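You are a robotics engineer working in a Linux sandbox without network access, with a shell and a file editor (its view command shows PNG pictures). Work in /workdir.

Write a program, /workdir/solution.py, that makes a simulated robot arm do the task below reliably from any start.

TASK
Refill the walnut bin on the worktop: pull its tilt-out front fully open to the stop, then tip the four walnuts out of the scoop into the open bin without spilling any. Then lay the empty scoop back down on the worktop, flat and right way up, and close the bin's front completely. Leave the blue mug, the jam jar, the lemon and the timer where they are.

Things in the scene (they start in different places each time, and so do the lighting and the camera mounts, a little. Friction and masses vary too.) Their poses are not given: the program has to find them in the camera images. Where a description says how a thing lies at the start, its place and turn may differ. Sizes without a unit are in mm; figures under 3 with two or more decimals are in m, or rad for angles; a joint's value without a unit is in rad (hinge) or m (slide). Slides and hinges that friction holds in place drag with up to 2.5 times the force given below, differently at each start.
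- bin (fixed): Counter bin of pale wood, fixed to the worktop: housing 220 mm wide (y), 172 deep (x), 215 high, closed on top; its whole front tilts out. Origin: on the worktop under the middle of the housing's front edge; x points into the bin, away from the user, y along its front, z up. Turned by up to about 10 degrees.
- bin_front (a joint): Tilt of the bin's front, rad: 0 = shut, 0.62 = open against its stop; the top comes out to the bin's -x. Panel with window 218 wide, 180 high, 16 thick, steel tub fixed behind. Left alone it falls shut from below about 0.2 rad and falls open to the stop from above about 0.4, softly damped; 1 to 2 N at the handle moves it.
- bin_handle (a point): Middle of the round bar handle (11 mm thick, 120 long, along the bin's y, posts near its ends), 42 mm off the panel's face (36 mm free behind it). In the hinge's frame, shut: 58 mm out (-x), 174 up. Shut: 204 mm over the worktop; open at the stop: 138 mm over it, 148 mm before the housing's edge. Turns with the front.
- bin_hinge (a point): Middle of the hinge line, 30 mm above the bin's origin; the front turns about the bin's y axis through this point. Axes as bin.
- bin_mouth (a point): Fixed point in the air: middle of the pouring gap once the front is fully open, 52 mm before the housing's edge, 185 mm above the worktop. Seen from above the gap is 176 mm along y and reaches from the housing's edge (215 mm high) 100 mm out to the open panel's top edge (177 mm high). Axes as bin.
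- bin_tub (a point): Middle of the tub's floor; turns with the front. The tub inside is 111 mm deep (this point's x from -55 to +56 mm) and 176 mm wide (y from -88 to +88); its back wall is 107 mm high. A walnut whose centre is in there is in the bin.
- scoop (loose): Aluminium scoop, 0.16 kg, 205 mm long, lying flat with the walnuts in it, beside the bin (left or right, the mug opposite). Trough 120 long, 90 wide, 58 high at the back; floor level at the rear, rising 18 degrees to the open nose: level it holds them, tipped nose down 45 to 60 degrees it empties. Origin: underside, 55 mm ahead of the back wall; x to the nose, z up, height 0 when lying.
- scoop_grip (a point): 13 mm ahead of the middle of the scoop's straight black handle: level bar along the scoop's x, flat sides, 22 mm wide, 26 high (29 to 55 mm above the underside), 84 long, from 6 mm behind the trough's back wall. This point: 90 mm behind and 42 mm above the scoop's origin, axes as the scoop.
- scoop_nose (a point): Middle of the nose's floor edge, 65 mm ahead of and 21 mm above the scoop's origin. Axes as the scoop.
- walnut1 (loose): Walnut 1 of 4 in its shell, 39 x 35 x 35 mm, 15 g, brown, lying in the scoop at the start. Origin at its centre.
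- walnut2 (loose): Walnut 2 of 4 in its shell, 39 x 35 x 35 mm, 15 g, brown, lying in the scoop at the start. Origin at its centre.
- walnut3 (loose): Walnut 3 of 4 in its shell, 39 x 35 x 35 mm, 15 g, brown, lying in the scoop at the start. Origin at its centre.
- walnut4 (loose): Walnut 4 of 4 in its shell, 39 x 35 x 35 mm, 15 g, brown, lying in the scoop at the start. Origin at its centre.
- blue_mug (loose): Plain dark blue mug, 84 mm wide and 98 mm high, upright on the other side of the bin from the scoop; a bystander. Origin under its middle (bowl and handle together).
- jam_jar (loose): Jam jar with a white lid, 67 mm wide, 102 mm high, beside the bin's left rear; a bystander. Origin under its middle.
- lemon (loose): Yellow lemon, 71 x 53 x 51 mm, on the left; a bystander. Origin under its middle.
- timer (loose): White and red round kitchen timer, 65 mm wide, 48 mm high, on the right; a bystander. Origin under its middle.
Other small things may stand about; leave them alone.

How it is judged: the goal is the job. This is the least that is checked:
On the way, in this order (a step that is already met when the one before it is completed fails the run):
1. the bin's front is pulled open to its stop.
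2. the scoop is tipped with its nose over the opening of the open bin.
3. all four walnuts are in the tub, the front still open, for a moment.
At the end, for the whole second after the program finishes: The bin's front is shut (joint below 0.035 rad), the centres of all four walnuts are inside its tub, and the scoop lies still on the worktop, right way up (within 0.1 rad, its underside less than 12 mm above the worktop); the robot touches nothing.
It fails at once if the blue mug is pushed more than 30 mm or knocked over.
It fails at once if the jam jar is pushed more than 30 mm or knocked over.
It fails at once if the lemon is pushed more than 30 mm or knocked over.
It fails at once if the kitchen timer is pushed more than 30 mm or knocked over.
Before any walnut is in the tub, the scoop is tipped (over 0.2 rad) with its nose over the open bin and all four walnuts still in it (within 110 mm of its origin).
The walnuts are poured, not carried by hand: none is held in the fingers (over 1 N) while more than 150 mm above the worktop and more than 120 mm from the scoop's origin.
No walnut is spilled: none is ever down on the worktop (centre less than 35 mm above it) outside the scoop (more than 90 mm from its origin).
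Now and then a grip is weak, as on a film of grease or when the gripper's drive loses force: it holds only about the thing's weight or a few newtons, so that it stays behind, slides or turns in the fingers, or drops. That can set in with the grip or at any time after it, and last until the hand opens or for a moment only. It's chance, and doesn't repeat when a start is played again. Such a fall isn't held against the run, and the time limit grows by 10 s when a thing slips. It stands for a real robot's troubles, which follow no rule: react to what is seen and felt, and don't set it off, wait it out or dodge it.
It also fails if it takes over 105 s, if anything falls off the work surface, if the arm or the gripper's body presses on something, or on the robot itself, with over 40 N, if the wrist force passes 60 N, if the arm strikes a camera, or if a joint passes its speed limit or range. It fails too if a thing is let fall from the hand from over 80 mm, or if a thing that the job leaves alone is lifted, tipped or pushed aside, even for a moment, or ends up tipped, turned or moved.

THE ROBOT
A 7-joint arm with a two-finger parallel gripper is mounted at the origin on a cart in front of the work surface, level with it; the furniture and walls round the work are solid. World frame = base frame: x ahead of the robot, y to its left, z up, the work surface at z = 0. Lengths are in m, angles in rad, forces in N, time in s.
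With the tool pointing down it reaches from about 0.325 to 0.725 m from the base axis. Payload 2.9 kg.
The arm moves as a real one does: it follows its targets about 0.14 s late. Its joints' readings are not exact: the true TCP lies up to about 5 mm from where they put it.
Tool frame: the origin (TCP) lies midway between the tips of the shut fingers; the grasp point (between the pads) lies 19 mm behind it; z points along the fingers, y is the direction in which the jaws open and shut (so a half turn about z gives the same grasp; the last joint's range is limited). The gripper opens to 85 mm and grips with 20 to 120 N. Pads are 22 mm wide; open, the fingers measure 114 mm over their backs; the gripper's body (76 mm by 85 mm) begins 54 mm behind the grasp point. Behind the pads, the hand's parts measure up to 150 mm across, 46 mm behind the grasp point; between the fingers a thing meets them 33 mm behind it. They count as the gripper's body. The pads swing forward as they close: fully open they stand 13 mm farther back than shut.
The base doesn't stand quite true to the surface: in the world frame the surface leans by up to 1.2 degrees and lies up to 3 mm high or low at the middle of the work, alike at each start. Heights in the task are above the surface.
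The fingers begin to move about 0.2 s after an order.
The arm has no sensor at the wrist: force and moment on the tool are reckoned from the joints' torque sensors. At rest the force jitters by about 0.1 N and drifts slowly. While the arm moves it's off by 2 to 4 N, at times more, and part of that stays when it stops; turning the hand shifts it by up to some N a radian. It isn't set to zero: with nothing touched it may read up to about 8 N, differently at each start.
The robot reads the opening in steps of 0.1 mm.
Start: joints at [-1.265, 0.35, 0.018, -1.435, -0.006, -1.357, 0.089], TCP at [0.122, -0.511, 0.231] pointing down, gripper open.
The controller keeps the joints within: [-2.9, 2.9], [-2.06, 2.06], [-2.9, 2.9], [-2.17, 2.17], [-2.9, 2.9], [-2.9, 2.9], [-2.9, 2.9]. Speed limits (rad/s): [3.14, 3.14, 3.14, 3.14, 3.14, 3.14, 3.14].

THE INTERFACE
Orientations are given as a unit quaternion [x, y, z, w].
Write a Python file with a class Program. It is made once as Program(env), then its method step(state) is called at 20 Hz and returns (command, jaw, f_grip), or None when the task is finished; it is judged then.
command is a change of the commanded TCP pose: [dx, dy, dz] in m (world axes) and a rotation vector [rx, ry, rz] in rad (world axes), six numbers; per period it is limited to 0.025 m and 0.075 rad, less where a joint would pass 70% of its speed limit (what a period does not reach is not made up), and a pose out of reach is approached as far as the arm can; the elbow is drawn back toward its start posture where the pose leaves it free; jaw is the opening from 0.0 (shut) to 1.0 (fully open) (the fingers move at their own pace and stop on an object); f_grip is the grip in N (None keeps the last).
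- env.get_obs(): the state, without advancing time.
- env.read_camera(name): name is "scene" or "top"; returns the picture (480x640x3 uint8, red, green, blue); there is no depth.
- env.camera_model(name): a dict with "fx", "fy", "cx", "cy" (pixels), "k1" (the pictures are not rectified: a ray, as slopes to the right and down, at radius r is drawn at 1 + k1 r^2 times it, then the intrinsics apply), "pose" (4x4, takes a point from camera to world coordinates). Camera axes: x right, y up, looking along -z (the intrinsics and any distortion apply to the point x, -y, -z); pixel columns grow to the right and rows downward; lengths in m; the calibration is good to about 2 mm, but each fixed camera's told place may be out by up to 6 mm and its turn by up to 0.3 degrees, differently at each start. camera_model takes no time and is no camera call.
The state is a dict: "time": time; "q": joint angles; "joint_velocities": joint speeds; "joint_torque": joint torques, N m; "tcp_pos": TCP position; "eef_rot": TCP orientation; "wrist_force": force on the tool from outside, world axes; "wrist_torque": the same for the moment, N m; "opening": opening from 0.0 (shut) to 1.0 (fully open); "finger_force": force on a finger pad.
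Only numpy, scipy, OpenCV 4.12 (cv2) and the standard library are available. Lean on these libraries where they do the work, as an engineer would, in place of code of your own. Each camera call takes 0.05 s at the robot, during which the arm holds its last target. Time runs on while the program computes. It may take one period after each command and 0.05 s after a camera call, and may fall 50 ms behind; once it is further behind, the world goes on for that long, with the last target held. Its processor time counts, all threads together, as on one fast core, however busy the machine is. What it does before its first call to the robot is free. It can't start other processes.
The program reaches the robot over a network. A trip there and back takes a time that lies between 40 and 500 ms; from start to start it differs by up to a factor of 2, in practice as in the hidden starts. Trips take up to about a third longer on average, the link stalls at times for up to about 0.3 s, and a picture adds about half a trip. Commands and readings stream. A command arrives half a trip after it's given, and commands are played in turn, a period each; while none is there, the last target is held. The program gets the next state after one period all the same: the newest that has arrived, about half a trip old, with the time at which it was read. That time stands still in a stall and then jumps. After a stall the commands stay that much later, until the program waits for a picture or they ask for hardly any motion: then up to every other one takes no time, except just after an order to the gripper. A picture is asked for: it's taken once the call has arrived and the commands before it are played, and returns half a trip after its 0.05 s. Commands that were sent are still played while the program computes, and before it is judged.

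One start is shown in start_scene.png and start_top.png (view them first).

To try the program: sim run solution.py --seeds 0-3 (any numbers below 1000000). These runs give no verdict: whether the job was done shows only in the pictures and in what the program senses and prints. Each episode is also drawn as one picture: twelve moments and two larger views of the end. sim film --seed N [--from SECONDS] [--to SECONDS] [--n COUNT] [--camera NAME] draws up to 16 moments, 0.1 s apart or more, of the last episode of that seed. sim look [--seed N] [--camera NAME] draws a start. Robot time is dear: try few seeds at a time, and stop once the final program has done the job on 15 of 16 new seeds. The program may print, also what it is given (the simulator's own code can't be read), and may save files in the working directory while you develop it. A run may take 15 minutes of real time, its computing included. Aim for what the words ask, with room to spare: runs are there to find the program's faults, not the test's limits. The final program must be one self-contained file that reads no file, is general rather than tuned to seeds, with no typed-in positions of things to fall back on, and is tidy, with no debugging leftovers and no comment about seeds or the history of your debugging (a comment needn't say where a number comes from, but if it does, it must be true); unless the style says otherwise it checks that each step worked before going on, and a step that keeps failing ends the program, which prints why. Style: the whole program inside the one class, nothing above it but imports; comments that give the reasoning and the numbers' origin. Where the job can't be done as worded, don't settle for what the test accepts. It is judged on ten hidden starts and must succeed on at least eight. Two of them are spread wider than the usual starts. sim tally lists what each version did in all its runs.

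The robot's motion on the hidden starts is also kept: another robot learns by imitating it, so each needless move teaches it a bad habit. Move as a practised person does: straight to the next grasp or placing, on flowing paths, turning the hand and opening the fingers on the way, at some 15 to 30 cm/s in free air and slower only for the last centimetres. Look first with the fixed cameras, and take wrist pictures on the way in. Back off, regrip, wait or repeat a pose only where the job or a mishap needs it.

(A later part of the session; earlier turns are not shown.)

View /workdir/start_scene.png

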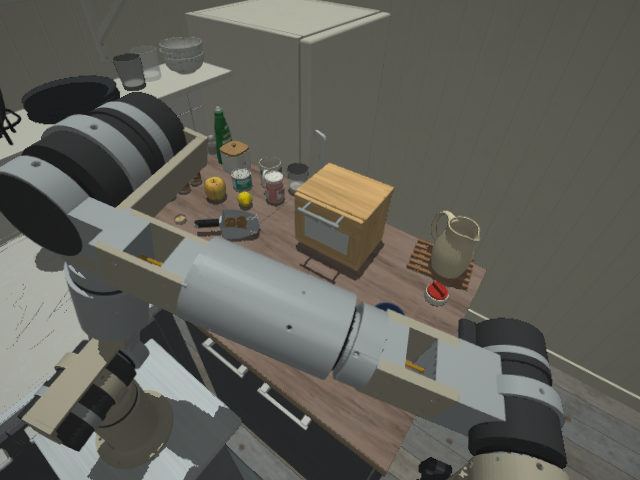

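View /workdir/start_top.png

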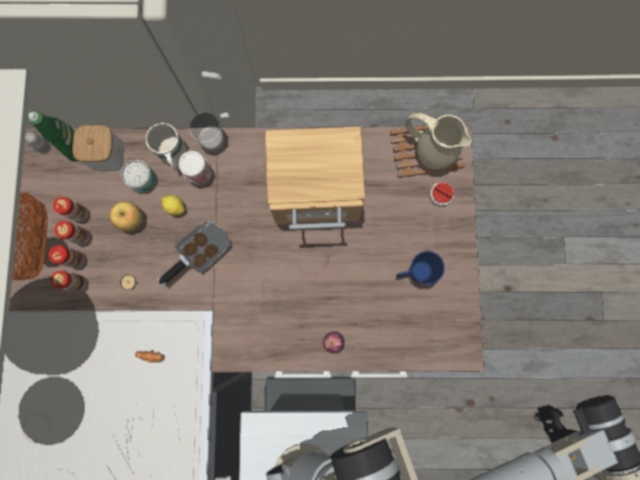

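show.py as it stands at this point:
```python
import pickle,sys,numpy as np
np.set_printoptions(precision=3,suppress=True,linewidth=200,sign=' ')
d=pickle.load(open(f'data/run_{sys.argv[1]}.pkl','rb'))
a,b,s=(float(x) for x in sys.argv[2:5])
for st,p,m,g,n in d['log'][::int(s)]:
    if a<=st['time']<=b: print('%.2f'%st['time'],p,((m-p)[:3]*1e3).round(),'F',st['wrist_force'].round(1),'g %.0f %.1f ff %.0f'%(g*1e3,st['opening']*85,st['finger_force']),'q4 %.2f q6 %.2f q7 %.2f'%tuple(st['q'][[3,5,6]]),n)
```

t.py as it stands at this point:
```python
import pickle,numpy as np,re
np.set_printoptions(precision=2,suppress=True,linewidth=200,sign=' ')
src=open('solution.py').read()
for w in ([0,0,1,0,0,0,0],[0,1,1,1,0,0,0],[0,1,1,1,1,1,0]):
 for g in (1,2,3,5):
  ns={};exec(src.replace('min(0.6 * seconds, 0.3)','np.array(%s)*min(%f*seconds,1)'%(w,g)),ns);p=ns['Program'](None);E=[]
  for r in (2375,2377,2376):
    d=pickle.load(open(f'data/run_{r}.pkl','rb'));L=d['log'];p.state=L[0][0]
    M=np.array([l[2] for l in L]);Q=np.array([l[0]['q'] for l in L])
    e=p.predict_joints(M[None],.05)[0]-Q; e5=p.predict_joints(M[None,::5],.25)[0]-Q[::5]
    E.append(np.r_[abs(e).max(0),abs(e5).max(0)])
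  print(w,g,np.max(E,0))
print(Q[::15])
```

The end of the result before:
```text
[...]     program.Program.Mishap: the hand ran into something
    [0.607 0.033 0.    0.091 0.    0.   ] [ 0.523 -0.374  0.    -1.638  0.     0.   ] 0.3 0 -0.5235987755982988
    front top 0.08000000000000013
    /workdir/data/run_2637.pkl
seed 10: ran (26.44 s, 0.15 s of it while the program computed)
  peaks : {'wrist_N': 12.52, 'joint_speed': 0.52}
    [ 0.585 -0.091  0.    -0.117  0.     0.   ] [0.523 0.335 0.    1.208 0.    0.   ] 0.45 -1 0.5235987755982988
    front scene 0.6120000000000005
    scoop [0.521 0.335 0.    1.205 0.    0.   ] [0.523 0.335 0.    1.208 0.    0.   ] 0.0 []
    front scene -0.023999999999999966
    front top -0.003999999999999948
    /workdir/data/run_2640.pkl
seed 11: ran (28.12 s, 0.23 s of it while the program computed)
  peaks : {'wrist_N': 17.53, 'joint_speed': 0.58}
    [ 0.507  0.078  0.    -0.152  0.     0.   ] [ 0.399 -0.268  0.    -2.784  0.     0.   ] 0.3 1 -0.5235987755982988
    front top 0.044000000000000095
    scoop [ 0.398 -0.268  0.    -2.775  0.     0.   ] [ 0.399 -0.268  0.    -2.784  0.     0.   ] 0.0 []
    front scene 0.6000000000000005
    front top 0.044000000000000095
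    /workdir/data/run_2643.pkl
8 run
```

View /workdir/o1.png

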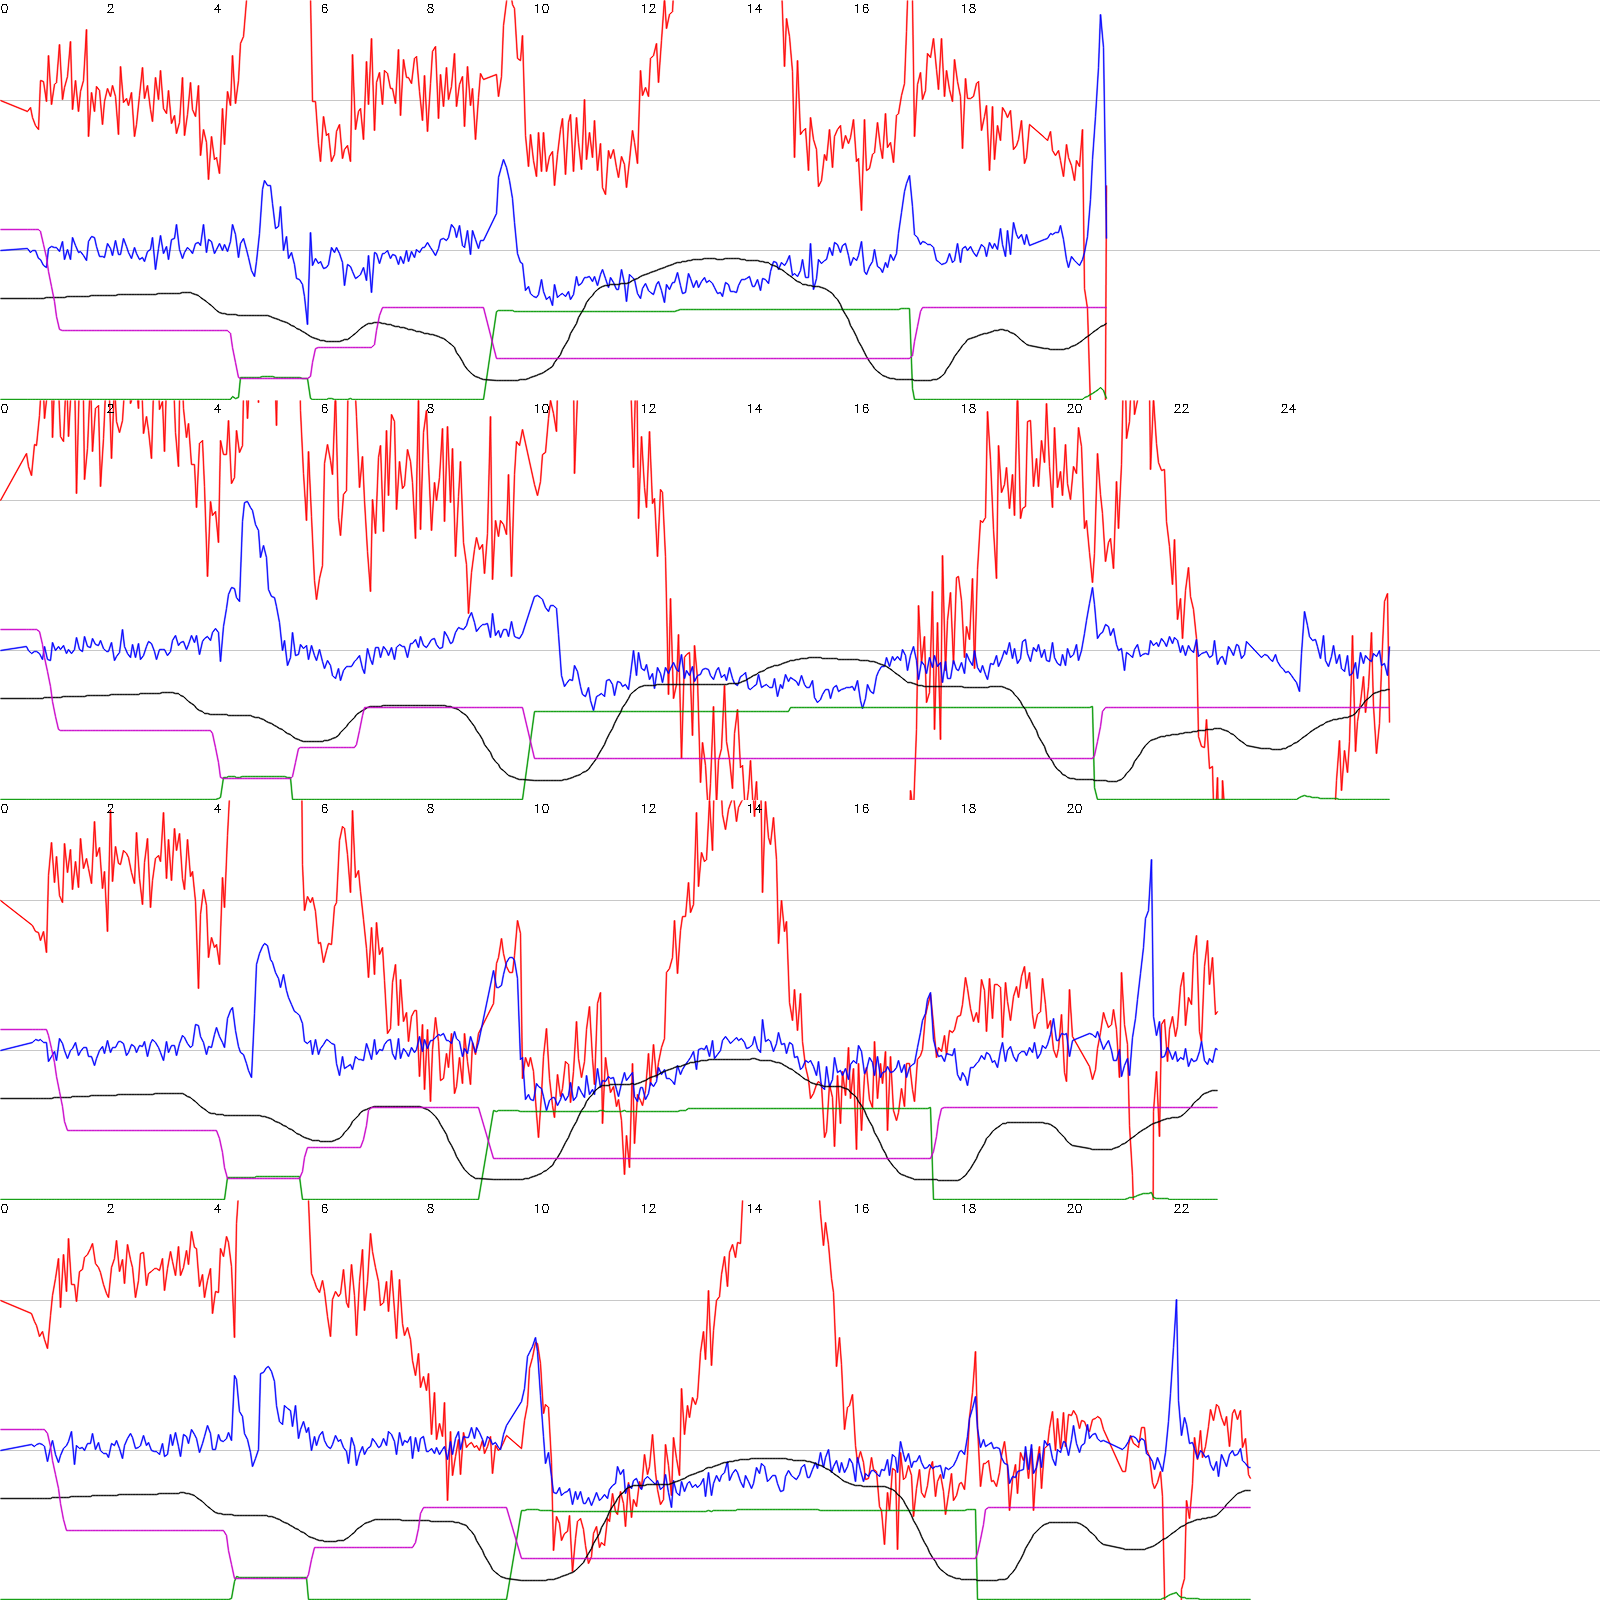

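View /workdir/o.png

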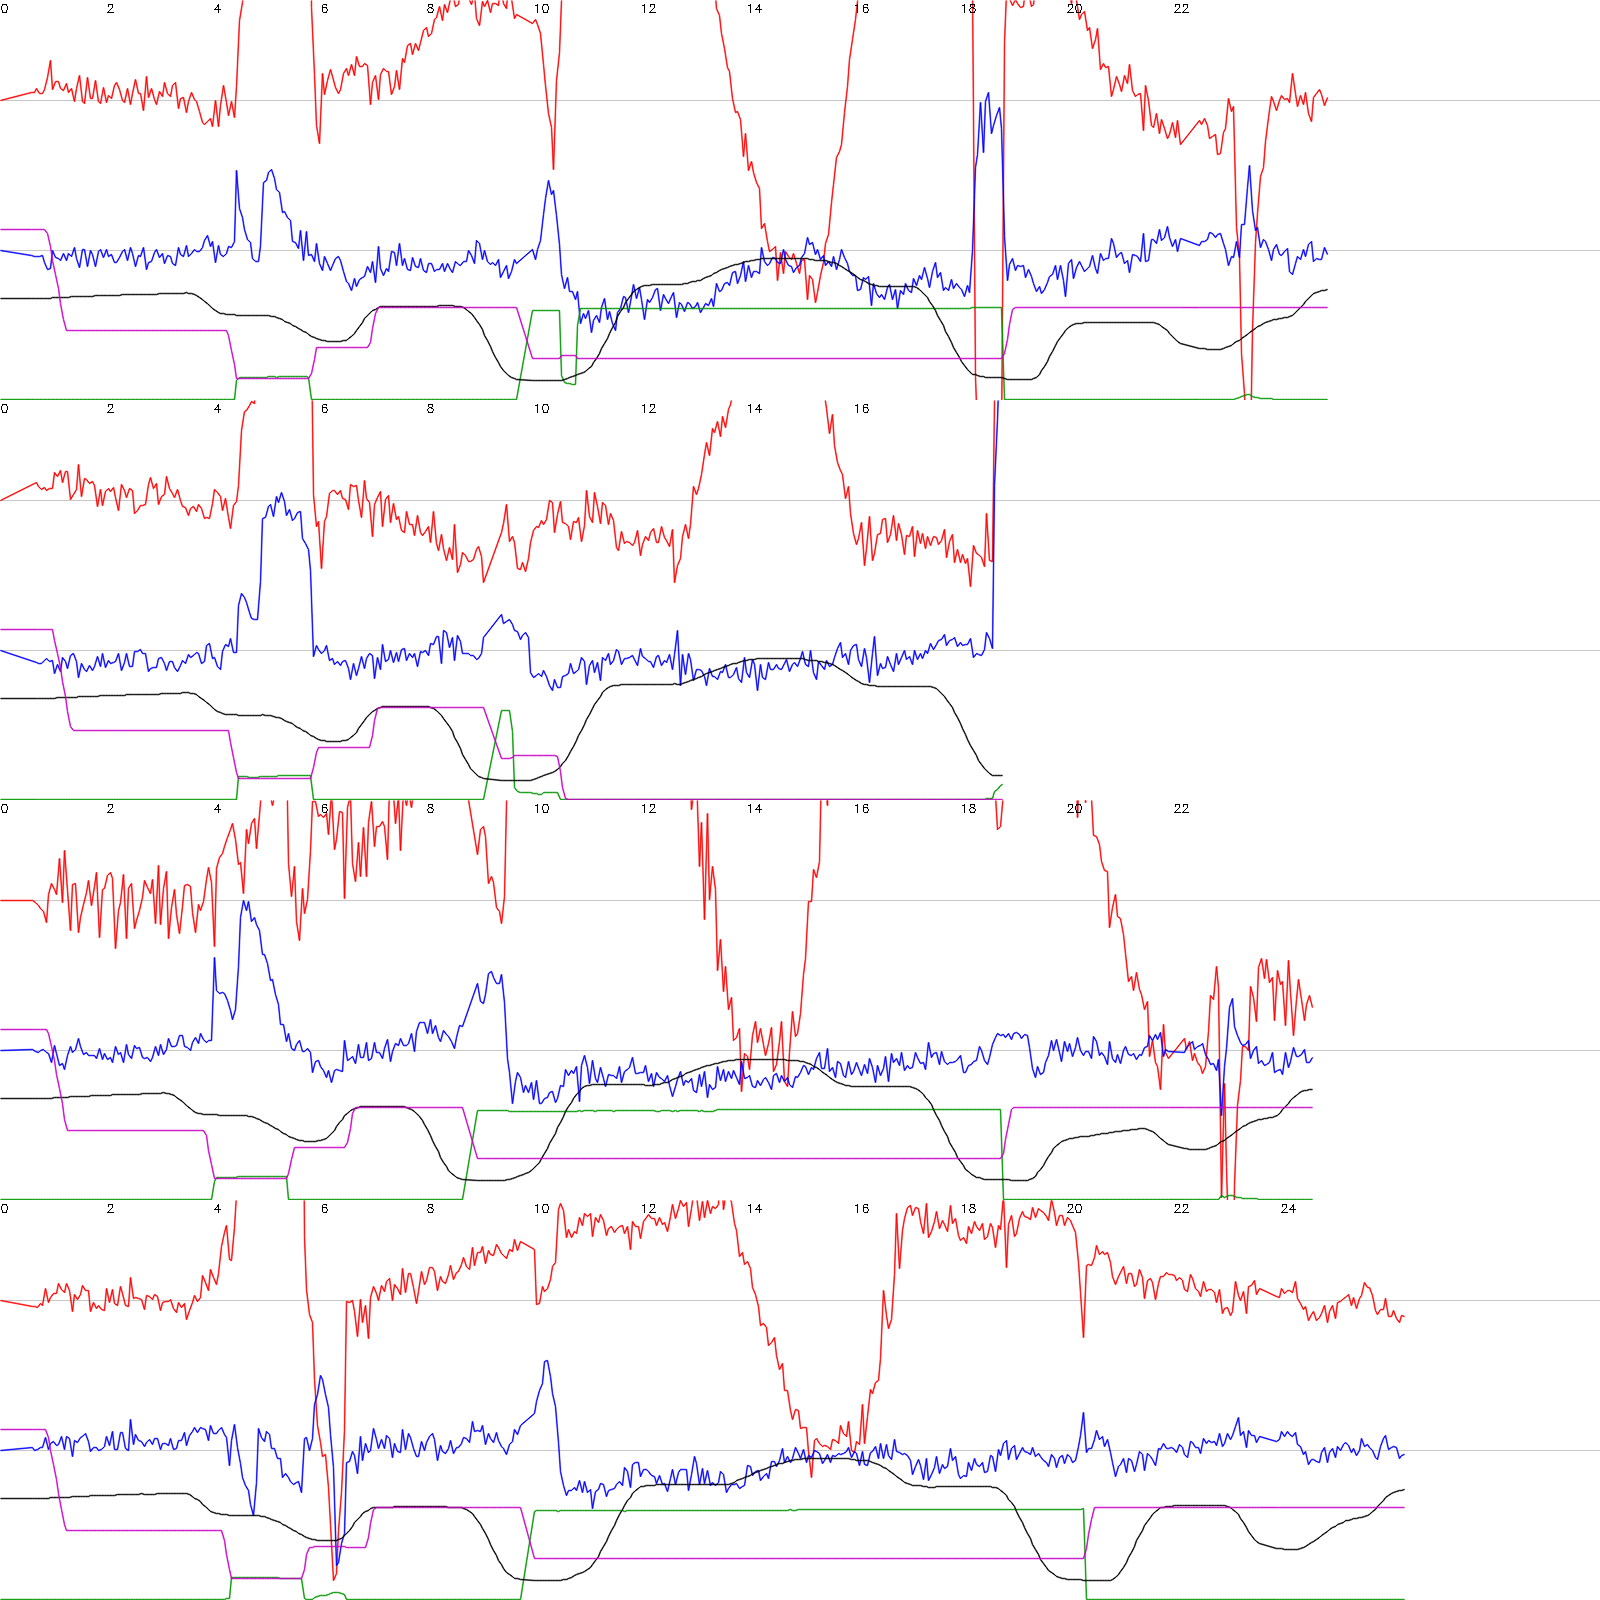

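```bash
cd /workdir; python3 show.py 2599 19.4 21 1 | cut -c1-150; echo; python3 show.py 2643 3.8 7 3| cut -c1-170; python3 show.py 2643 22.5 27 3| cut -c1-170; echo;python3 show.py 2637 9 10.8 1| cut -c1-150; echo; python3 show.py 2629 9.8 11 1| cut -c1-150
cat > pics.py <<'E'
import pickle,sys,numpy as np,cv2
o=[]
for a in sys.argv[1:]:
    r,k=a.split(':');p=pickle.load(open(f'data/run_{r}.pkl','rb'))['pics'][int(k)]
    im=p['im'][100:340,170:490] if p['n']=='top' else p['im'][130:370,170:490]
    im=cv2.resize(im[...,::-1],None,fx=1.7,fy=1.7,interpolation=cv2.INTER_CUBIC);cv2.putText(im,a,(5,20),0,.6,(0,255,255));o.append(im)
while len(o)%3:o.append(o[0]*0)
cv2.imwrite('o.png',np.vstack([np.hstack(o[i:i+3]) for i in range(0,len(o),3)]))
E
python3 pics.py 2597:2 2598:2 2629:2 2637:2 2643:2 2643:3 2600:2 2600:3 2600:4; sim film --seed 9 --from 9.3 --to 11.5 --n 12
```

View /workdir/o.png

```text
19.59 [ 0.427  0.122  0.124 -0.138 -0.3    0.   ] [-0.  1.  1.] F [ 0.7  0.4  0.4] g 46 46.0 ff 0 q4 -2.12 q6 -0.60 q7 0.84 shut_front/follow
19.64 [ 0.427  0.122  0.124 -0.138 -0.3    0.   ] [-0.  1.  1.] F [ 0.4  0.3  0.4] g 46 46.0 ff 0 q4 -2.12 q6 -0.60 q7 0.84 shut_front/follow
19.69 [ 0.428  0.122  0.125 -0.138 -0.3    0.   ] [-1.  1. -0.] F [ 0.5 -0.3  0.9] g 46 46.0 ff 0 q4 -2.12 q6 -0.60 q7 0.84 shut_front/follow
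19.74 [ 0.429  0.122  0.127 -0.138 -0.3    0.   ] [-2.  1. -2.] F [ 0.2 -0.2  0.8] g 46 46.0 ff 0 q4 -2.12 q6 -0.60 q7 0.84 shut_front/follow
19.79 [ 0.43   0.122  0.128 -0.138 -0.3    0.   ] [-4.  1. -4.] F [ 0.  -0.   0.9] g 46 46.0 ff 0 q4 -2.12 q6 -0.60 q7 0.84 shut_front/follow
19.84 [ 0.433  0.122  0.131 -0.138 -0.3    0.   ] [-6.  1. -6.] F [ 0.1 -0.3  1. ] g 46 46.0 ff 0 q4 -2.12 q6 -0.60 q7 0.84 shut_front/follow
19.89 [ 0.436  0.121  0.134 -0.138 -0.3    0.   ] [ -9.   1. -10.] F [-0.3  0.5  1.5] g 46 46.0 ff 0 q4 -2.12 q6 -0.60 q7 0.84 shut_front/follow
19.94 [ 0.439  0.121  0.138 -0.138 -0.3    0.   ] [-12.   1. -14.] F [-0.3  1.4  0.4] g 46 46.0 ff 0 q4 -2.12 q6 -0.60 q7 0.83 shut_front/follow
19.99 [ 0.443  0.12   0.143 -0.138 -0.293  0.   ] [-16.   0. -18.] F [ 0.1 -1.1 -1.3] g 46 46.0 ff 0 q4 -2.12 q6 -0.61 q7 0.83 shut_front/follow
20.04 [ 0.447  0.12   0.148 -0.138 -0.282  0.   ] [-18.   0. -21.] F [-0.2 -1.9 -2. ] g 46 46.0 ff 0 q4 -2.11 q6 -0.61 q7 0.82 shut_front/follow
20.09 [ 0.451  0.119  0.153 -0.138 -0.27   0.   ] [-20.   0. -23.] F [-0.6 -1.1 -1.1] g 46 46.0 ff 0 q4 -2.10 q6 -0.62 q7 0.82 shut_front/follow
20.14 [ 0.456  0.118  0.158 -0.138 -0.257  0.   ] [-21.   0. -25.] F [-0.6 -0.4 -1.4] g 46 46.0 ff 0 q4 -2.09 q6 -0.63 q7 0.80 shut_front/follow
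20.19 [ 0.461  0.118  0.163 -0.138 -0.245  0.   ] [-23.   1. -26.] F [-0.7 -2.4 -1.6] g 46 46.0 ff 0 q4 -2.07 q6 -0.65 q7 0.79 shut_front/follow
20.24 [ 0.466  0.117  0.168 -0.138 -0.233  0.   ] [-24.   1. -26.] F [-0.8 -1.6 -1.8] g 46 46.0 ff 0 q4 -2.05 q6 -0.67 q7 0.77 shut_front/follow
20.29 [ 0.471  0.116  0.173 -0.138 -0.221  0.   ] [-25.   2. -25.] F [ 0.2 -1.8 -1.4] g 46 46.0 ff 0 q4 -2.03 q6 -0.70 q7 0.74 shut_front/follow
20.34 [ 0.476  0.115  0.177 -0.138 -0.208  0.   ] [-27.   2. -25.] F [-4.  -2.  -0.7] g 46 46.0 ff 1 q4 -2.01 q6 -0.72 q7 0.71 shut_front/follow
20.39 [ 0.482  0.115  0.181 -0.138 -0.196  0.   ] [-29.   2. -25.] F [-4.6 -1.5  0.6] g 46 46.0 ff 2 q4 -1.98 q6 -0.75 q7 0.69 shut_front/follow
20.44 [ 0.487  0.114  0.185 -0.138 -0.184  0.   ] [-31.   3. -24.] F [-7.7 -1.3  3.7] g 46 46.0 ff 4 q4 -1.95 q6 -0.78 q7 0.66 shut_front/follow
20.49 [ 0.493  0.113  0.189 -0.138 -0.172  0.   ] [-32.   3. -23.] F [-12.4  -3.9   7. ] g 46 46.0 ff 6 q4 -1.92 q6 -0.82 q7 0.64 shut_front/follow
20.54 [ 0.499  0.112  0.192 -0.138 -0.16   0.   ] [-33.   3. -22.] F [-14.8  -5.5  10.6] g 46 46.0 ff 7 q4 -1.89 q6 -0.85 q7 0.61 shut_front/follow
20.59 [ 0.504  0.112  0.195 -0.138 -0.15   0.   ] [-34.   3. -20.] F [-18.   -4.9  14.7] g 46 46.0 ff 9 q4 -1.86 q6 -0.88 q7 0.59 shut_front/follow
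20.64 [ 0.493  0.112  0.191 -0.136 -0.164 -0.003] [-18.   2. -11.] F [-22.   -4.6  19.1] g 46 46.0 ff 11 q4 -1.83 q6 -0.91 q7 0.57 shut_front/follow/y
20.69 [ 0.483  0.113  0.187 -0.135 -0.177 -0.006] [-2.  1. -2.] F [-21.9  -2.5  16.4] g 46 46.0 ff 9 q4 -1.80 q6 -0.94 q7 0.55 shut_front/follow/yield
20.74 [ 0.472  0.114  0.183 -0.133 -0.191 -0.009] [ 18.   0.   6.] F [-0.9 -1.2  0.4] g 46 46.0 ff 1 q4 -1.77 q6 -0.95 q7 0.54 shut_front/follow/yield

3.85 [ 0.45   0.087  0.21  -1.723 -0.     0.025] [-0.  0. 20.] F [-2.4  1.4  0.3] g 9 34.0 ff 0 q4 -1.80 q6 -1.20 q7 2.10 open_front/follow
4.00 [ 0.45   0.087  0.21  -1.723 -0.     0.025] [-0. -2.  6.] F [-1.8  1.7 -0.1] g 9 34.0 ff 0 q4 -1.82 q6 -1.17 q7 2.11 open_front/wait
4.15 [ 0.45   0.087  0.21  -1.723 -0.     0.025] [ 0. -6.  2.] F [-1.6 -0.5  0.5] g 9 34.0 ff 0 q4 -1.82 q6 -1.16 q7 2.10 open_front/wait
4.30 [ 0.45   0.087  0.21  -1.723 -0.     0.025] [-0. -4. -0.] F [-0.6 -0.3 -2.7] g 9 14.6 ff 1 q4 -1.82 q6 -1.16 q7 2.10 open_front/follow
4.45 [ 0.448  0.087  0.209 -1.723 -0.     0.025] [-0. -4. -0.] F [-0.3 -2.4 -1.2] g 9 10.1 ff 22 q4 -1.82 q6 -1.16 q7 2.10 open_front/follow
4.60 [ 0.442  0.088  0.207 -1.723 -0.     0.025] [ 6. -5.  2.] F [-0.  -3.1 -4.4] g 9 10.1 ff 21 q4 -1.82 q6 -1.16 q7 2.09 open_front/follow
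4.75 [ 0.43   0.09   0.202 -1.723 -0.     0.025] [18. -7.  7.] F [ 2.1 -6.3 -6.9] g 9 10.1 ff 21 q4 -1.82 q6 -1.15 q7 2.09 open_front/follow
4.90 [ 0.415  0.092  0.194 -1.723 -0.     0.025] [29. -8. 13.] F [-0.6 -6.3 -0.4] g 9 10.1 ff 22 q4 -1.83 q6 -1.15 q7 2.09 open_front/follow
5.05 [ 0.4    0.095  0.184 -1.723 -0.     0.025] [32. -9. 18.] F [ 0.9 -7.6 -0.1] g 9 10.1 ff 22 q4 -1.86 q6 -1.13 q7 2.10 open_front/follow
5.20 [ 0.386  0.097  0.173 -1.723 -0.     0.025] [31. -8. 21.] F [ 1.2 -8.  -2.1] g 9 10.1 ff 21 q4 -1.91 q6 -1.10 q7 2.11 open_front/follow
5.35 [ 0.374  0.099  0.161 -1.723 -0.     0.025] [29. -8. 23.] F [ 1.6 -8.7 -3.4] g 26 10.1 ff 21 q4 -1.96 q6 -1.07 q7 2.12 open_front/follow
5.50 [ 0.365  0.1    0.15  -1.723 -0.     0.025] [24. -7. 22.] F [ 2.9 -8.8 -4.3] g 26 10.1 ff 20 q4 -2.00 q6 -1.03 q7 2.14 open_front/follow
5.65 [ 0.361  0.101  0.145 -1.723 -0.     0.025] [17. -6. 15.] F [ 4.5 -9.6 -5. ] g 26 10.1 ff 20 q4 -2.05 q6 -0.99 q7 2.15 open_front/follow
5.80 [ 0.36   0.101  0.144 -1.723 -0.     0.025] [ 6.  7.  7.] F [-1.4  0.4 -1.5] g 26 25.8 ff 0 q4 -2.08 q6 -0.96 q7 2.16 open_front/follow
5.95 [ 0.36   0.101  0.144 -1.723 -0.     0.025] [ 4.  5.  3.] F [ 4.1  2.8  3.2] g 26 26.1 ff 2 q4 -2.09 q6 -0.94 q7 2.16 take_scoop/follow
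6.10 [ 0.36   0.101  0.151 -1.723 -0.     0.025] [ 4.  5. -4.] F [ 5.1  4.3  3.2] g 26 26.1 ff 3 q4 -2.09 q6 -0.94 q7 2.16 take_scoop/follow
6.25 [ 0.36   0.101  0.171 -1.723 -0.     0.025] [  4.   5. -24.] F [11.7  6.7 -2.9] g 26 26.1 ff 6 q4 -2.09 q6 -0.94 q7 2.16 take_scoop/follow
6.40 [ 0.36   0.1    0.2   -1.718  0.001  0.025] [  4.   2. -48.] F [10.1  4.3 -9.2] g 26 26.1 ff 5 q4 -2.08 q6 -0.96 q7 2.16 take_scoop/follow
6.55 [ 0.362  0.094  0.222 -1.68   0.006  0.024] [ -5.   2. -50.] F [-3.4  1.7 -2.4] g 46 25.9 ff 0 q4 -2.05 q6 -1.03 q7 2.15 take_scoop/follow
6.70 [ 0.368  0.079  0.229 -1.583  0.02   0.023] [-10.  17. -30.] F [-2.4  1.4 -3.4] g 46 25.9 ff 0 q4 -2.01 q6 -1.11 q7 2.13 take_scoop/follow
6.85 [ 0.378  0.055  0.23  -1.434  0.042  0.022] [-19.  39. -11.] F [-3.8  1.3 -0.9] g 46 25.9 ff 0 q4 -1.97 q6 -1.16 q7 2.05 take_scoop/follow
7.00 [ 0.39   0.028  0.23  -1.266  0.066  0.02 ] [-23.  51.  -2.] F [-3.7  2.6  0.4] g 46 45.0 ff 0 q4 -1.94 q6 -1.18 q7 1.88 take_scoop/follow
22.52 [ 0.367  0.036  0.23  -0.048  0.101  0.   ] [ 36. -74.   4.] F [ 1.1  0.2 -1.7] g 46 46.0 ff 0 q4 -1.71 q6 -1.38 q7 -0.04 shut_front/follow
22.67 [ 0.35   0.071  0.23  -0.1    0.076  0.   ] [ 35. -70.   4.] F [ 1.   1.1 -0.7] g 46 46.0 ff 0 q4 -1.79 q6 -1.35 q7 0.11 shut_front/follow
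22.82 [ 0.338  0.094  0.223 -0.136  0.058  0.   ] [ 29. -57.  10.] F [ 1.2  0.4 -1.1] g 46 46.0 ff 0 q4 -1.85 q6 -1.32 q7 0.27 shut_front/follow
22.97 [ 0.333  0.104  0.201 -0.15   0.051  0.   ] [ 17. -31.  32.] F [ 0.8  0.5 -0.9] g 46 46.0 ff 0 q4 -1.90 q6 -1.28 q7 0.41 shut_front/follow
23.12 [ 0.332  0.105  0.166 -0.152  0.05   0.   ] [  7. -10.  58.] F [ 0.7  0.7 -0.2] g 46 46.0 ff 0 q4 -1.95 q6 -1.24 q7 0.52 shut_front/follow
23.27 [ 0.331  0.105  0.137 -0.152  0.05   0.   ] [ 4. -0. 65.] F [ 0.2  1.  -0.2] g 46 46.0 ff 0 q4 -2.00 q6 -1.17 q7 0.56 shut_front/follow
23.42 [ 0.33   0.105  0.125 -0.152  0.05   0.   ] [  2.   4.  43.] F [ 0.5  1.8  0.2] g 46 46.0 ff 0 q4 -2.06 q6 -1.07 q7 0.57 shut_front/follow
23.57 [ 0.33   0.105  0.124 -0.152  0.05   0.   ] [  2.   3.  19.] F [ 0.3  2.3 -0.8] g 46 46.0 ff 0 q4 -2.09 q6 -1.00 q7 0.57 shut_front/follow
23.98 [ 0.331  0.105  0.124 -0.152  0.05   0.   ] [-0.  0.  1.] F [ 1.   1.1 -0.5] g 46 46.0 ff 0 q4 -2.11 q6 -0.95 q7 0.57 shut_front/follow
24.13 [ 0.334  0.105  0.128 -0.152  0.05   0.   ] [-4.  1. -4.] F [ 0.7  1.6  0.1] g 46 46.0 ff 0 q4 -2.11 q6 -0.95 q7 0.57 shut_front/follow
24.28 [ 0.343  0.103  0.138 -0.152  0.05   0.   ] [-13.   1. -14.] F [ 0.7  2.2  0. ] g 46 46.0 ff 0 q4 -2.11 q6 -0.95 q7 0.57 shut_front/follow
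24.43 [ 0.355  0.102  0.153 -0.152  0.05   0.   ] [-21.   2. -24.] F [-0.7  1.6 -1.8] g 46 46.0 ff 0 q4 -2.10 q6 -0.97 q7 0.56 shut_front/follow
24.58 [ 0.369  0.099  0.168 -0.152  0.05   0.   ] [-26.   4. -28.] F [-0.9  1.2 -2.3] g 46 46.0 ff 0 q4 -2.06 q6 -1.00 q7 0.55 shut_front/follow
24.73 [ 0.385  0.097  0.181 -0.152  0.05   0.   ] [-30.   5. -27.] F [-1.2  1.9 -2.5] g 46 46.0 ff 0 q4 -2.01 q6 -1.05 q7 0.53 shut_front/follow
24.88 [ 0.402  0.094  0.192 -0.152  0.05   0.   ] [-32.   6. -23.] F [-0.7  0.8 -2.5] g 46 46.0 ff 0 q4 -1.95 q6 -1.09 q7 0.51 shut_front/follow
25.03 [ 0.416  0.092  0.199 -0.152  0.05   0.   ] [-30.   5. -17.] F [ 1.   2.3 -2. ] g 46 46.0 ff 0 q4 -1.89 q6 -1.14 q7 0.49 shut_front/follow
25.18 [ 0.423  0.091  0.203 -0.152  0.05   0.   ] [-20.   4. -10.] F [-1.   0.4 -1. ] g 46 46.0 ff 0 q4 -1.83 q6 -1.17 q7 0.47 shut_front/follow
25.33 [ 0.421  0.094  0.208 -0.152  0.05   0.   ] [-6. -1. -9.] F [-0.7  0.5 -1.7] g 46 46.0 ff 0 q4 -1.79 q6 -1.19 q7 0.46 shut_front/follow
25.48 [ 0.412  0.101  0.223 -0.152  0.05   0.   ] [  9. -10. -20.] F [ 0.3  1.4 -1.5] g 46 46.0 ff 0 q4 -1.77 q6 -1.21 q7 0.45 shut_front/follow
25.63 [ 0.397  0.114  0.246 -0.152  0.05   0.   ] [ 22. -21. -38.] F [ 0.9  0.7 -0.9] g 46 46.0 ff 0 q4 -1.76 q6 -1.23 q7 0.46 shut_front/follow
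25.78 [ 0.385  0.123  0.264 -0.152  0.05   0.   ] [ 24. -22. -40.] F [ 0.4  0.9 -2.1] g 46 46.0 ff 0 q4 -1.75 q6 -1.26 q7 0.49 shut_front/follow
25.93 [ 0.381  0.127  0.272 -0.152  0.05   0.   ] [ 15. -13. -25.] F [ 1.5  1.1 -0.5] g 46 46.0 ff 0 q4 -1.74 q6 -1.31 q7 0.53 shut_front/follow
26.08 [ 0.38   0.128  0.273 -0.152  0.05   0.   ] [ 5. -3. -9.] F [ 0.2  1.7 -1.2] g 46 46.0 ff 0 q4 -1.73 q6 -1.35 q7 0.56 shut_front/follow
26.23 [ 0.38   0.128  0.273 -0.152  0.05   0.   ] [ 0.  1. -2.] F [-0.7  0.1 -2.2] g 46 46.0 ff 0 q4 -1.73 q6 -1.37 q7 0.58 shut_front/wait

9.03 [ 0.529 -0.284  0.046 -1.638 -0.3    0.   ] [ 2.  3.  7.] F [-2.2 -0.2 -0.4] g 0 46.0 ff 0 q4 -1.59 q6 -0.81 q7 1.54 take_scoop/wait
9.07 [ 0.529 -0.284  0.046 -1.638 -0.3    0.   ] [ 1.  1.  5.] F [-1.6 -0.7  0.9] g 0 46.0 ff 0 q4 -1.59 q6 -0.81 q7 1.54 wait
9.40 [ 0.529 -0.284  0.046 -1.638 -0.3    0.   ] [ 1. -0.  1.] F [-1.4 -0.1  2.9] g 0 20.5 ff 88 q4 -1.59 q6 -0.80 q7 1.54 pour/follow
9.45 [ 0.529 -0.284  0.046 -1.638 -0.3    0.   ] [ 1. -0.  1.] F [-1.2 -1.1  2.1] g 0 20.5 ff 88 q4 -1.59 q6 -0.80 q7 1.54 pour/follow
9.50 [ 0.529 -0.284  0.047 -1.638 -0.3    0.   ] [ 1. -0.  0.] F [-1.1 -1.5  2.2] g 0 20.5 ff 88 q4 -1.59 q6 -0.80 q7 1.54 pour/follow
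9.55 [ 0.529 -0.284  0.048 -1.638 -0.3    0.   ] [ 1. -0. -1.] F [-0.6 -1.3  2.5] g 0 20.5 ff 88 q4 -1.59 q6 -0.80 q7 1.54 pour/follow
9.60 [ 0.529 -0.284  0.05  -1.638 -0.3    0.   ] [ 1. -0. -2.] F [-0.8 -2.2  2. ] g 0 20.8 ff 67 q4 -1.59 q6 -0.80 q7 1.54 pour/follow
9.65 [ 0.529 -0.284  0.052 -1.638 -0.3    0.   ] [ 1. -0. -5.] F [-1.  -1.8  1.5] g 0 21.7 ff 12 q4 -1.59 q6 -0.80 q7 1.53 pour/follow
9.70 [ 0.529 -0.284  0.054 -1.638 -0.3    0.   ] [ 1. -0. -7.] F [-1.4 -1.8  1.4] g 0 21.8 ff 7 q4 -1.59 q6 -0.80 q7 1.53 pour/follow
9.75 [ 0.529 -0.284  0.056 -1.638 -0.3    0.   ] [  0.  -0. -10.] F [-1.7 -1.8  0.8] g 0 21.8 ff 7 q4 -1.59 q6 -0.80 q7 1.53 pour/follow
9.80 [ 0.529 -0.284  0.058 -1.638 -0.3    0.   ] [  0.  -0. -12.] F [-1.7 -1.8  1.1] g 0 21.8 ff 7 q4 -1.59 q6 -0.80 q7 1.53 pour/follow
9.85 [ 0.529 -0.284  0.06  -1.638 -0.3    0.   ] [  0.  -0. -14.] F [-1.1 -1.5  1.3] g 0 21.8 ff 7 q4 -1.59 q6 -0.80 q7 1.53 pour/follow
9.90 [ 0.529 -0.284  0.062 -1.638 -0.3    0.   ] [ -0.   0. -16.] F [-0.3 -1.6  0.9] g 0 21.8 ff 7 q4 -1.59 q6 -0.81 q7 1.53 pour/follow
9.95 [ 0.529 -0.284  0.064 -1.638 -0.3    0.   ] [ -2.   0. -17.] F [ 0.1 -0.9 -2. ] g 0 21.8 ff 6 q4 -1.59 q6 -0.81 q7 1.53 pour/follow
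10.00 [ 0.529 -0.284  0.065 -1.638 -0.3    0.   ] [ -3.   0. -17.] F [-1.1 -0.6 -2.4] g 0 21.8 ff 6 q4 -1.59 q6 -0.81 q7 1.53 pour/follow
10.05 [ 0.529 -0.284  0.067 -1.638 -0.3    0.   ] [ -4.  -0. -17.] F [-1.8 -1.6 -2.3] g 0 21.8 ff 5 q4 -1.59 q6 -0.82 q7 1.54 pour/follow
10.10 [ 0.529 -0.284  0.071 -1.638 -0.3    0.   ] [ -4.  -0. -18.] F [-1.9 -1.4 -2.1] g 0 21.8 ff 5 q4 -1.59 q6 -0.83 q7 1.54 pour/follow
10.15 [ 0.529 -0.284  0.076 -1.638 -0.3    0.   ] [ -4.  -1. -20.] F [-2.5 -1.2 -2.3] g 0 21.8 ff 5 q4 -1.59 q6 -0.83 q7 1.53 pour/follow
10.20 [ 0.529 -0.284  0.083 -1.638 -0.3    0.   ] [ -3.  -1. -24.] F [-2.1 -0.9 -1.8] g 0 21.8 ff 6 q4 -1.59 q6 -0.83 q7 1.53 pour/follow
10.25 [ 0.529 -0.284  0.091 -1.638 -0.3    0.   ] [ -3.  -2. -30.] F [-1.7 -1.2 -2.3] g 0 21.7 ff 7 q4 -1.59 q6 -0.84 q7 1.53 pour/follow
10.30 [ 0.529 -0.284  0.101 -1.638 -0.3    0.   ] [ -3.  -2. -38.] F [-1.9 -1.6 -3.1] g 0 21.7 ff 7 q4 -1.58 q6 -0.84 q7 1.53 pour/follow
10.35 [ 0.529 -0.284  0.113 -1.638 -0.3    0.   ] [ -3.  -2. -47.] F [-1.8 -2.  -3.5] g 0 21.7 ff 7 q4 -1.58 q6 -0.85 q7 1.53 pour/follow
10.40 [ 0.529 -0.284  0.125 -1.638 -0.3    0.   ] [ -3.  -1. -56.] F [-2.2 -1.2 -2.5] g 0 21.6 ff 7 q4 -1.58 q6 -0.86 q7 1.52 pour/follow
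10.45 [ 0.529 -0.284  0.139 -1.638 -0.3    0.   ] [ -2.  -1. -65.] F [-2.1 -0.8 -3.2] g 0 21.0 ff 6 q4 -1.58 q6 -0.86 q7 1.52 pour/follow
10.50 [ 0.529 -0.284  0.152 -1.638 -0.3    0.   ] [ -1.  -1. -72.] F [-2.  -1.2 -3.3] g 0 13.7 ff 0 q4 -1.57 q6 -0.88 q7 1.52 pour/follow
10.55 [ 0.529 -0.284  0.166 -1.638 -0.3    0.   ] [ -1.  -1. -78.] F [-1.2 -1.6 -2.3] g 0 5.7 ff 0 q4 -1.56 q6 -0.89 q7 1.51 pour/follow
10.60 [ 0.529 -0.284  0.179 -1.638 -0.3    0.   ] [ -1.  -1. -82.] F [-1.7 -1.1 -2.2] g 0 0.3 ff 0 q4 -1.56 q6 -0.91 q7 1.50 pour/follow
10.65 [ 0.529 -0.284  0.193 -1.638 -0.3    0.   ] [ -1.  -1. -85.] F [-1.2 -0.7 -2.1] g 0 0.0 ff 0 q4 -1.55 q6 -0.93 q7 1.50 pour/follow
10.70 [ 0.529 -0.284  0.206 -1.636 -0.3    0.   ] [ -1.  -1. -87.] F [-1.3 -1.2 -1.3] g 0 0.0 ff 0 q4 -1.53 q6 -0.96 q7 1.49 pour/follow
10.75 [ 0.529 -0.283  0.22  -1.634 -0.3    0.   ] [ -0.  -2. -87.] F [-1.6 -1.4 -2. ] g 0 0.0 ff 0 q4 -1.52 q6 -0.99 q7 1.48 pour/follow
10.80 [ 0.528 -0.281  0.232 -1.628 -0.3    0.   ] [  1.  -4. -87.] F [-1.  -1.5 -1.9] g 0 0.0 ff 0 q4 -1.51 q6 -1.01 q7 1.47 pour/follow

9.98 [ 0.509 -0.369  0.046 -1.737  0.45   0.   ] [ 0. -0.  1.] F [-1.6  0.6  1.7] g 0 20.5 ff 88 q4 -1.06 q6 -1.41 q7 0.94 pour/follow
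10.03 [ 0.509 -0.369  0.046 -1.737  0.45   0.   ] [ 0. -0.  1.] F [-2.   1.4  0.8] g 0 20.5 ff 88 q4 -1.06 q6 -1.41 q7 0.94 pour/follow
10.08 [ 0.509 -0.369  0.047 -1.737  0.45   0.   ] [ 0. -0. -0.] F [-2.4  1.4  1.6] g 0 20.5 ff 88 q4 -1.06 q6 -1.41 q7 0.94 pour/follow
10.13 [ 0.509 -0.369  0.048 -1.737  0.45   0.   ] [ 0. -0. -1.] F [-2.4  1.2  2.4] g 0 20.5 ff 88 q4 -1.06 q6 -1.41 q7 0.94 pour/follow
10.18 [ 0.509 -0.369  0.05  -1.737  0.45   0.   ] [ 0. -0. -3.] F [-2.7  0.7  4.5] g 0 20.5 ff 89 q4 -1.06 q6 -1.41 q7 0.94 pour/follow
10.23 [ 0.509 -0.369  0.052 -1.737  0.45   0.   ] [ 0. -0. -5.] F [-2.8  0.4  5.9] g 0 20.5 ff 89 q4 -1.06 q6 -1.41 q7 0.94 pour/follow
10.28 [ 0.509 -0.369  0.054 -1.737  0.45   0.   ] [ 0. -0. -7.] F [-2.1 -0.1  7.4] g 0 20.5 ff 89 q4 -1.06 q6 -1.41 q7 0.94 pour/follow
10.33 [ 0.509 -0.369  0.056 -1.737  0.45   0.   ] [  0.  -0. -10.] F [-1.5  0.1  6.2] g 0 20.5 ff 89 q4 -1.06 q6 -1.41 q7 0.94 pour/follow
10.38 [ 0.509 -0.369  0.058 -1.737  0.45   0.   ] [ -0.  -0. -12.] F [-1.6  0.6  6.6] g 0 20.5 ff 89 q4 -1.06 q6 -1.41 q7 0.94 pour/follow
10.43 [ 0.509 -0.369  0.06  -1.737  0.45   0.   ] [ -0.  -0. -14.] F [-1.1  1.1  4.4] g 0 20.5 ff 89 q4 -1.07 q6 -1.41 q7 0.94 pour/follow
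10.48 [ 0.509 -0.369  0.062 -1.737  0.45   0.   ] [ -0.  -0. -16.] F [-0.8  1.   2.1] g 0 20.5 ff 89 q4 -1.07 q6 -1.41 q7 0.95 pour/follow
10.53 [ 0.509 -0.369  0.064 -1.737  0.45   0.   ] [ -1.  -0. -17.] F [-1.1  1.  -0.5] g 0 21.6 ff 23 q4 -1.07 q6 -1.41 q7 0.95 pour/follow
10.58 [ 0.509 -0.369  0.065 -1.737  0.45   0.   ] [ -1.   0. -16.] F [-0.8  2.1 -1.6] g 0 21.7 ff 16 q4 -1.07 q6 -1.41 q7 0.95 pour/follow
10.63 [ 0.509 -0.369  0.067 -1.737  0.45   0.   ] [ -1.   0. -16.] F [-0.8  1.6 -0.7] g 0 21.7 ff 15 q4 -1.07 q6 -1.41 q7 0.95 pour/follow
10.68 [ 0.509 -0.369  0.071 -1.737  0.45   0.   ] [ -1.   0. -17.] F [-1.   1.2 -1.9] g 0 21.7 ff 15 q4 -1.07 q6 -1.42 q7 0.96 pour/follow
10.73 [ 0.509 -0.369  0.076 -1.737  0.45   0.   ] [ -1.   1. -19.] F [-1.   1.1 -1.9] g 0 21.7 ff 15 q4 -1.07 q6 -1.42 q7 0.96 pour/follow
10.78 [ 0.509 -0.369  0.083 -1.737  0.45   0.   ] [ -1.   2. -23.] F [-0.5  2.1 -2.5] g 0 21.7 ff 14 q4 -1.07 q6 -1.42 q7 0.96 pour/follow
10.83 [ 0.509 -0.369  0.091 -1.737  0.45   0.   ] [ -1.   1. -30.] F [-0.4 -0.2 -1.9] g 0 20.5 ff 73 q4 -1.07 q6 -1.43 q7 0.96 pour/follow
10.88 [ 0.509 -0.369  0.101 -1.737  0.45   0.   ] [ -1.   1. -38.] F [-1.3  0.3 -4.6] g 0 20.3 ff 90 q4 -1.07 q6 -1.43 q7 0.97 pour/follow
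10.93 [ 0.509 -0.369  0.113 -1.737  0.45   0.   ] [ -2.   1. -47.] F [-2.1  0.1 -3.7] g 0 20.3 ff 90 q4 -1.07 q6 -1.43 q7 0.97 pour/follow
10.98 [ 0.509 -0.369  0.125 -1.737  0.45   0.   ] [ -2.   2. -56.] F [-1.4  2.  -4.1] g 0 20.3 ff 90 q4 -1.06 q6 -1.44 q7 0.97 pour/follow
picture: /workdir/pics/part_0_9.png
```

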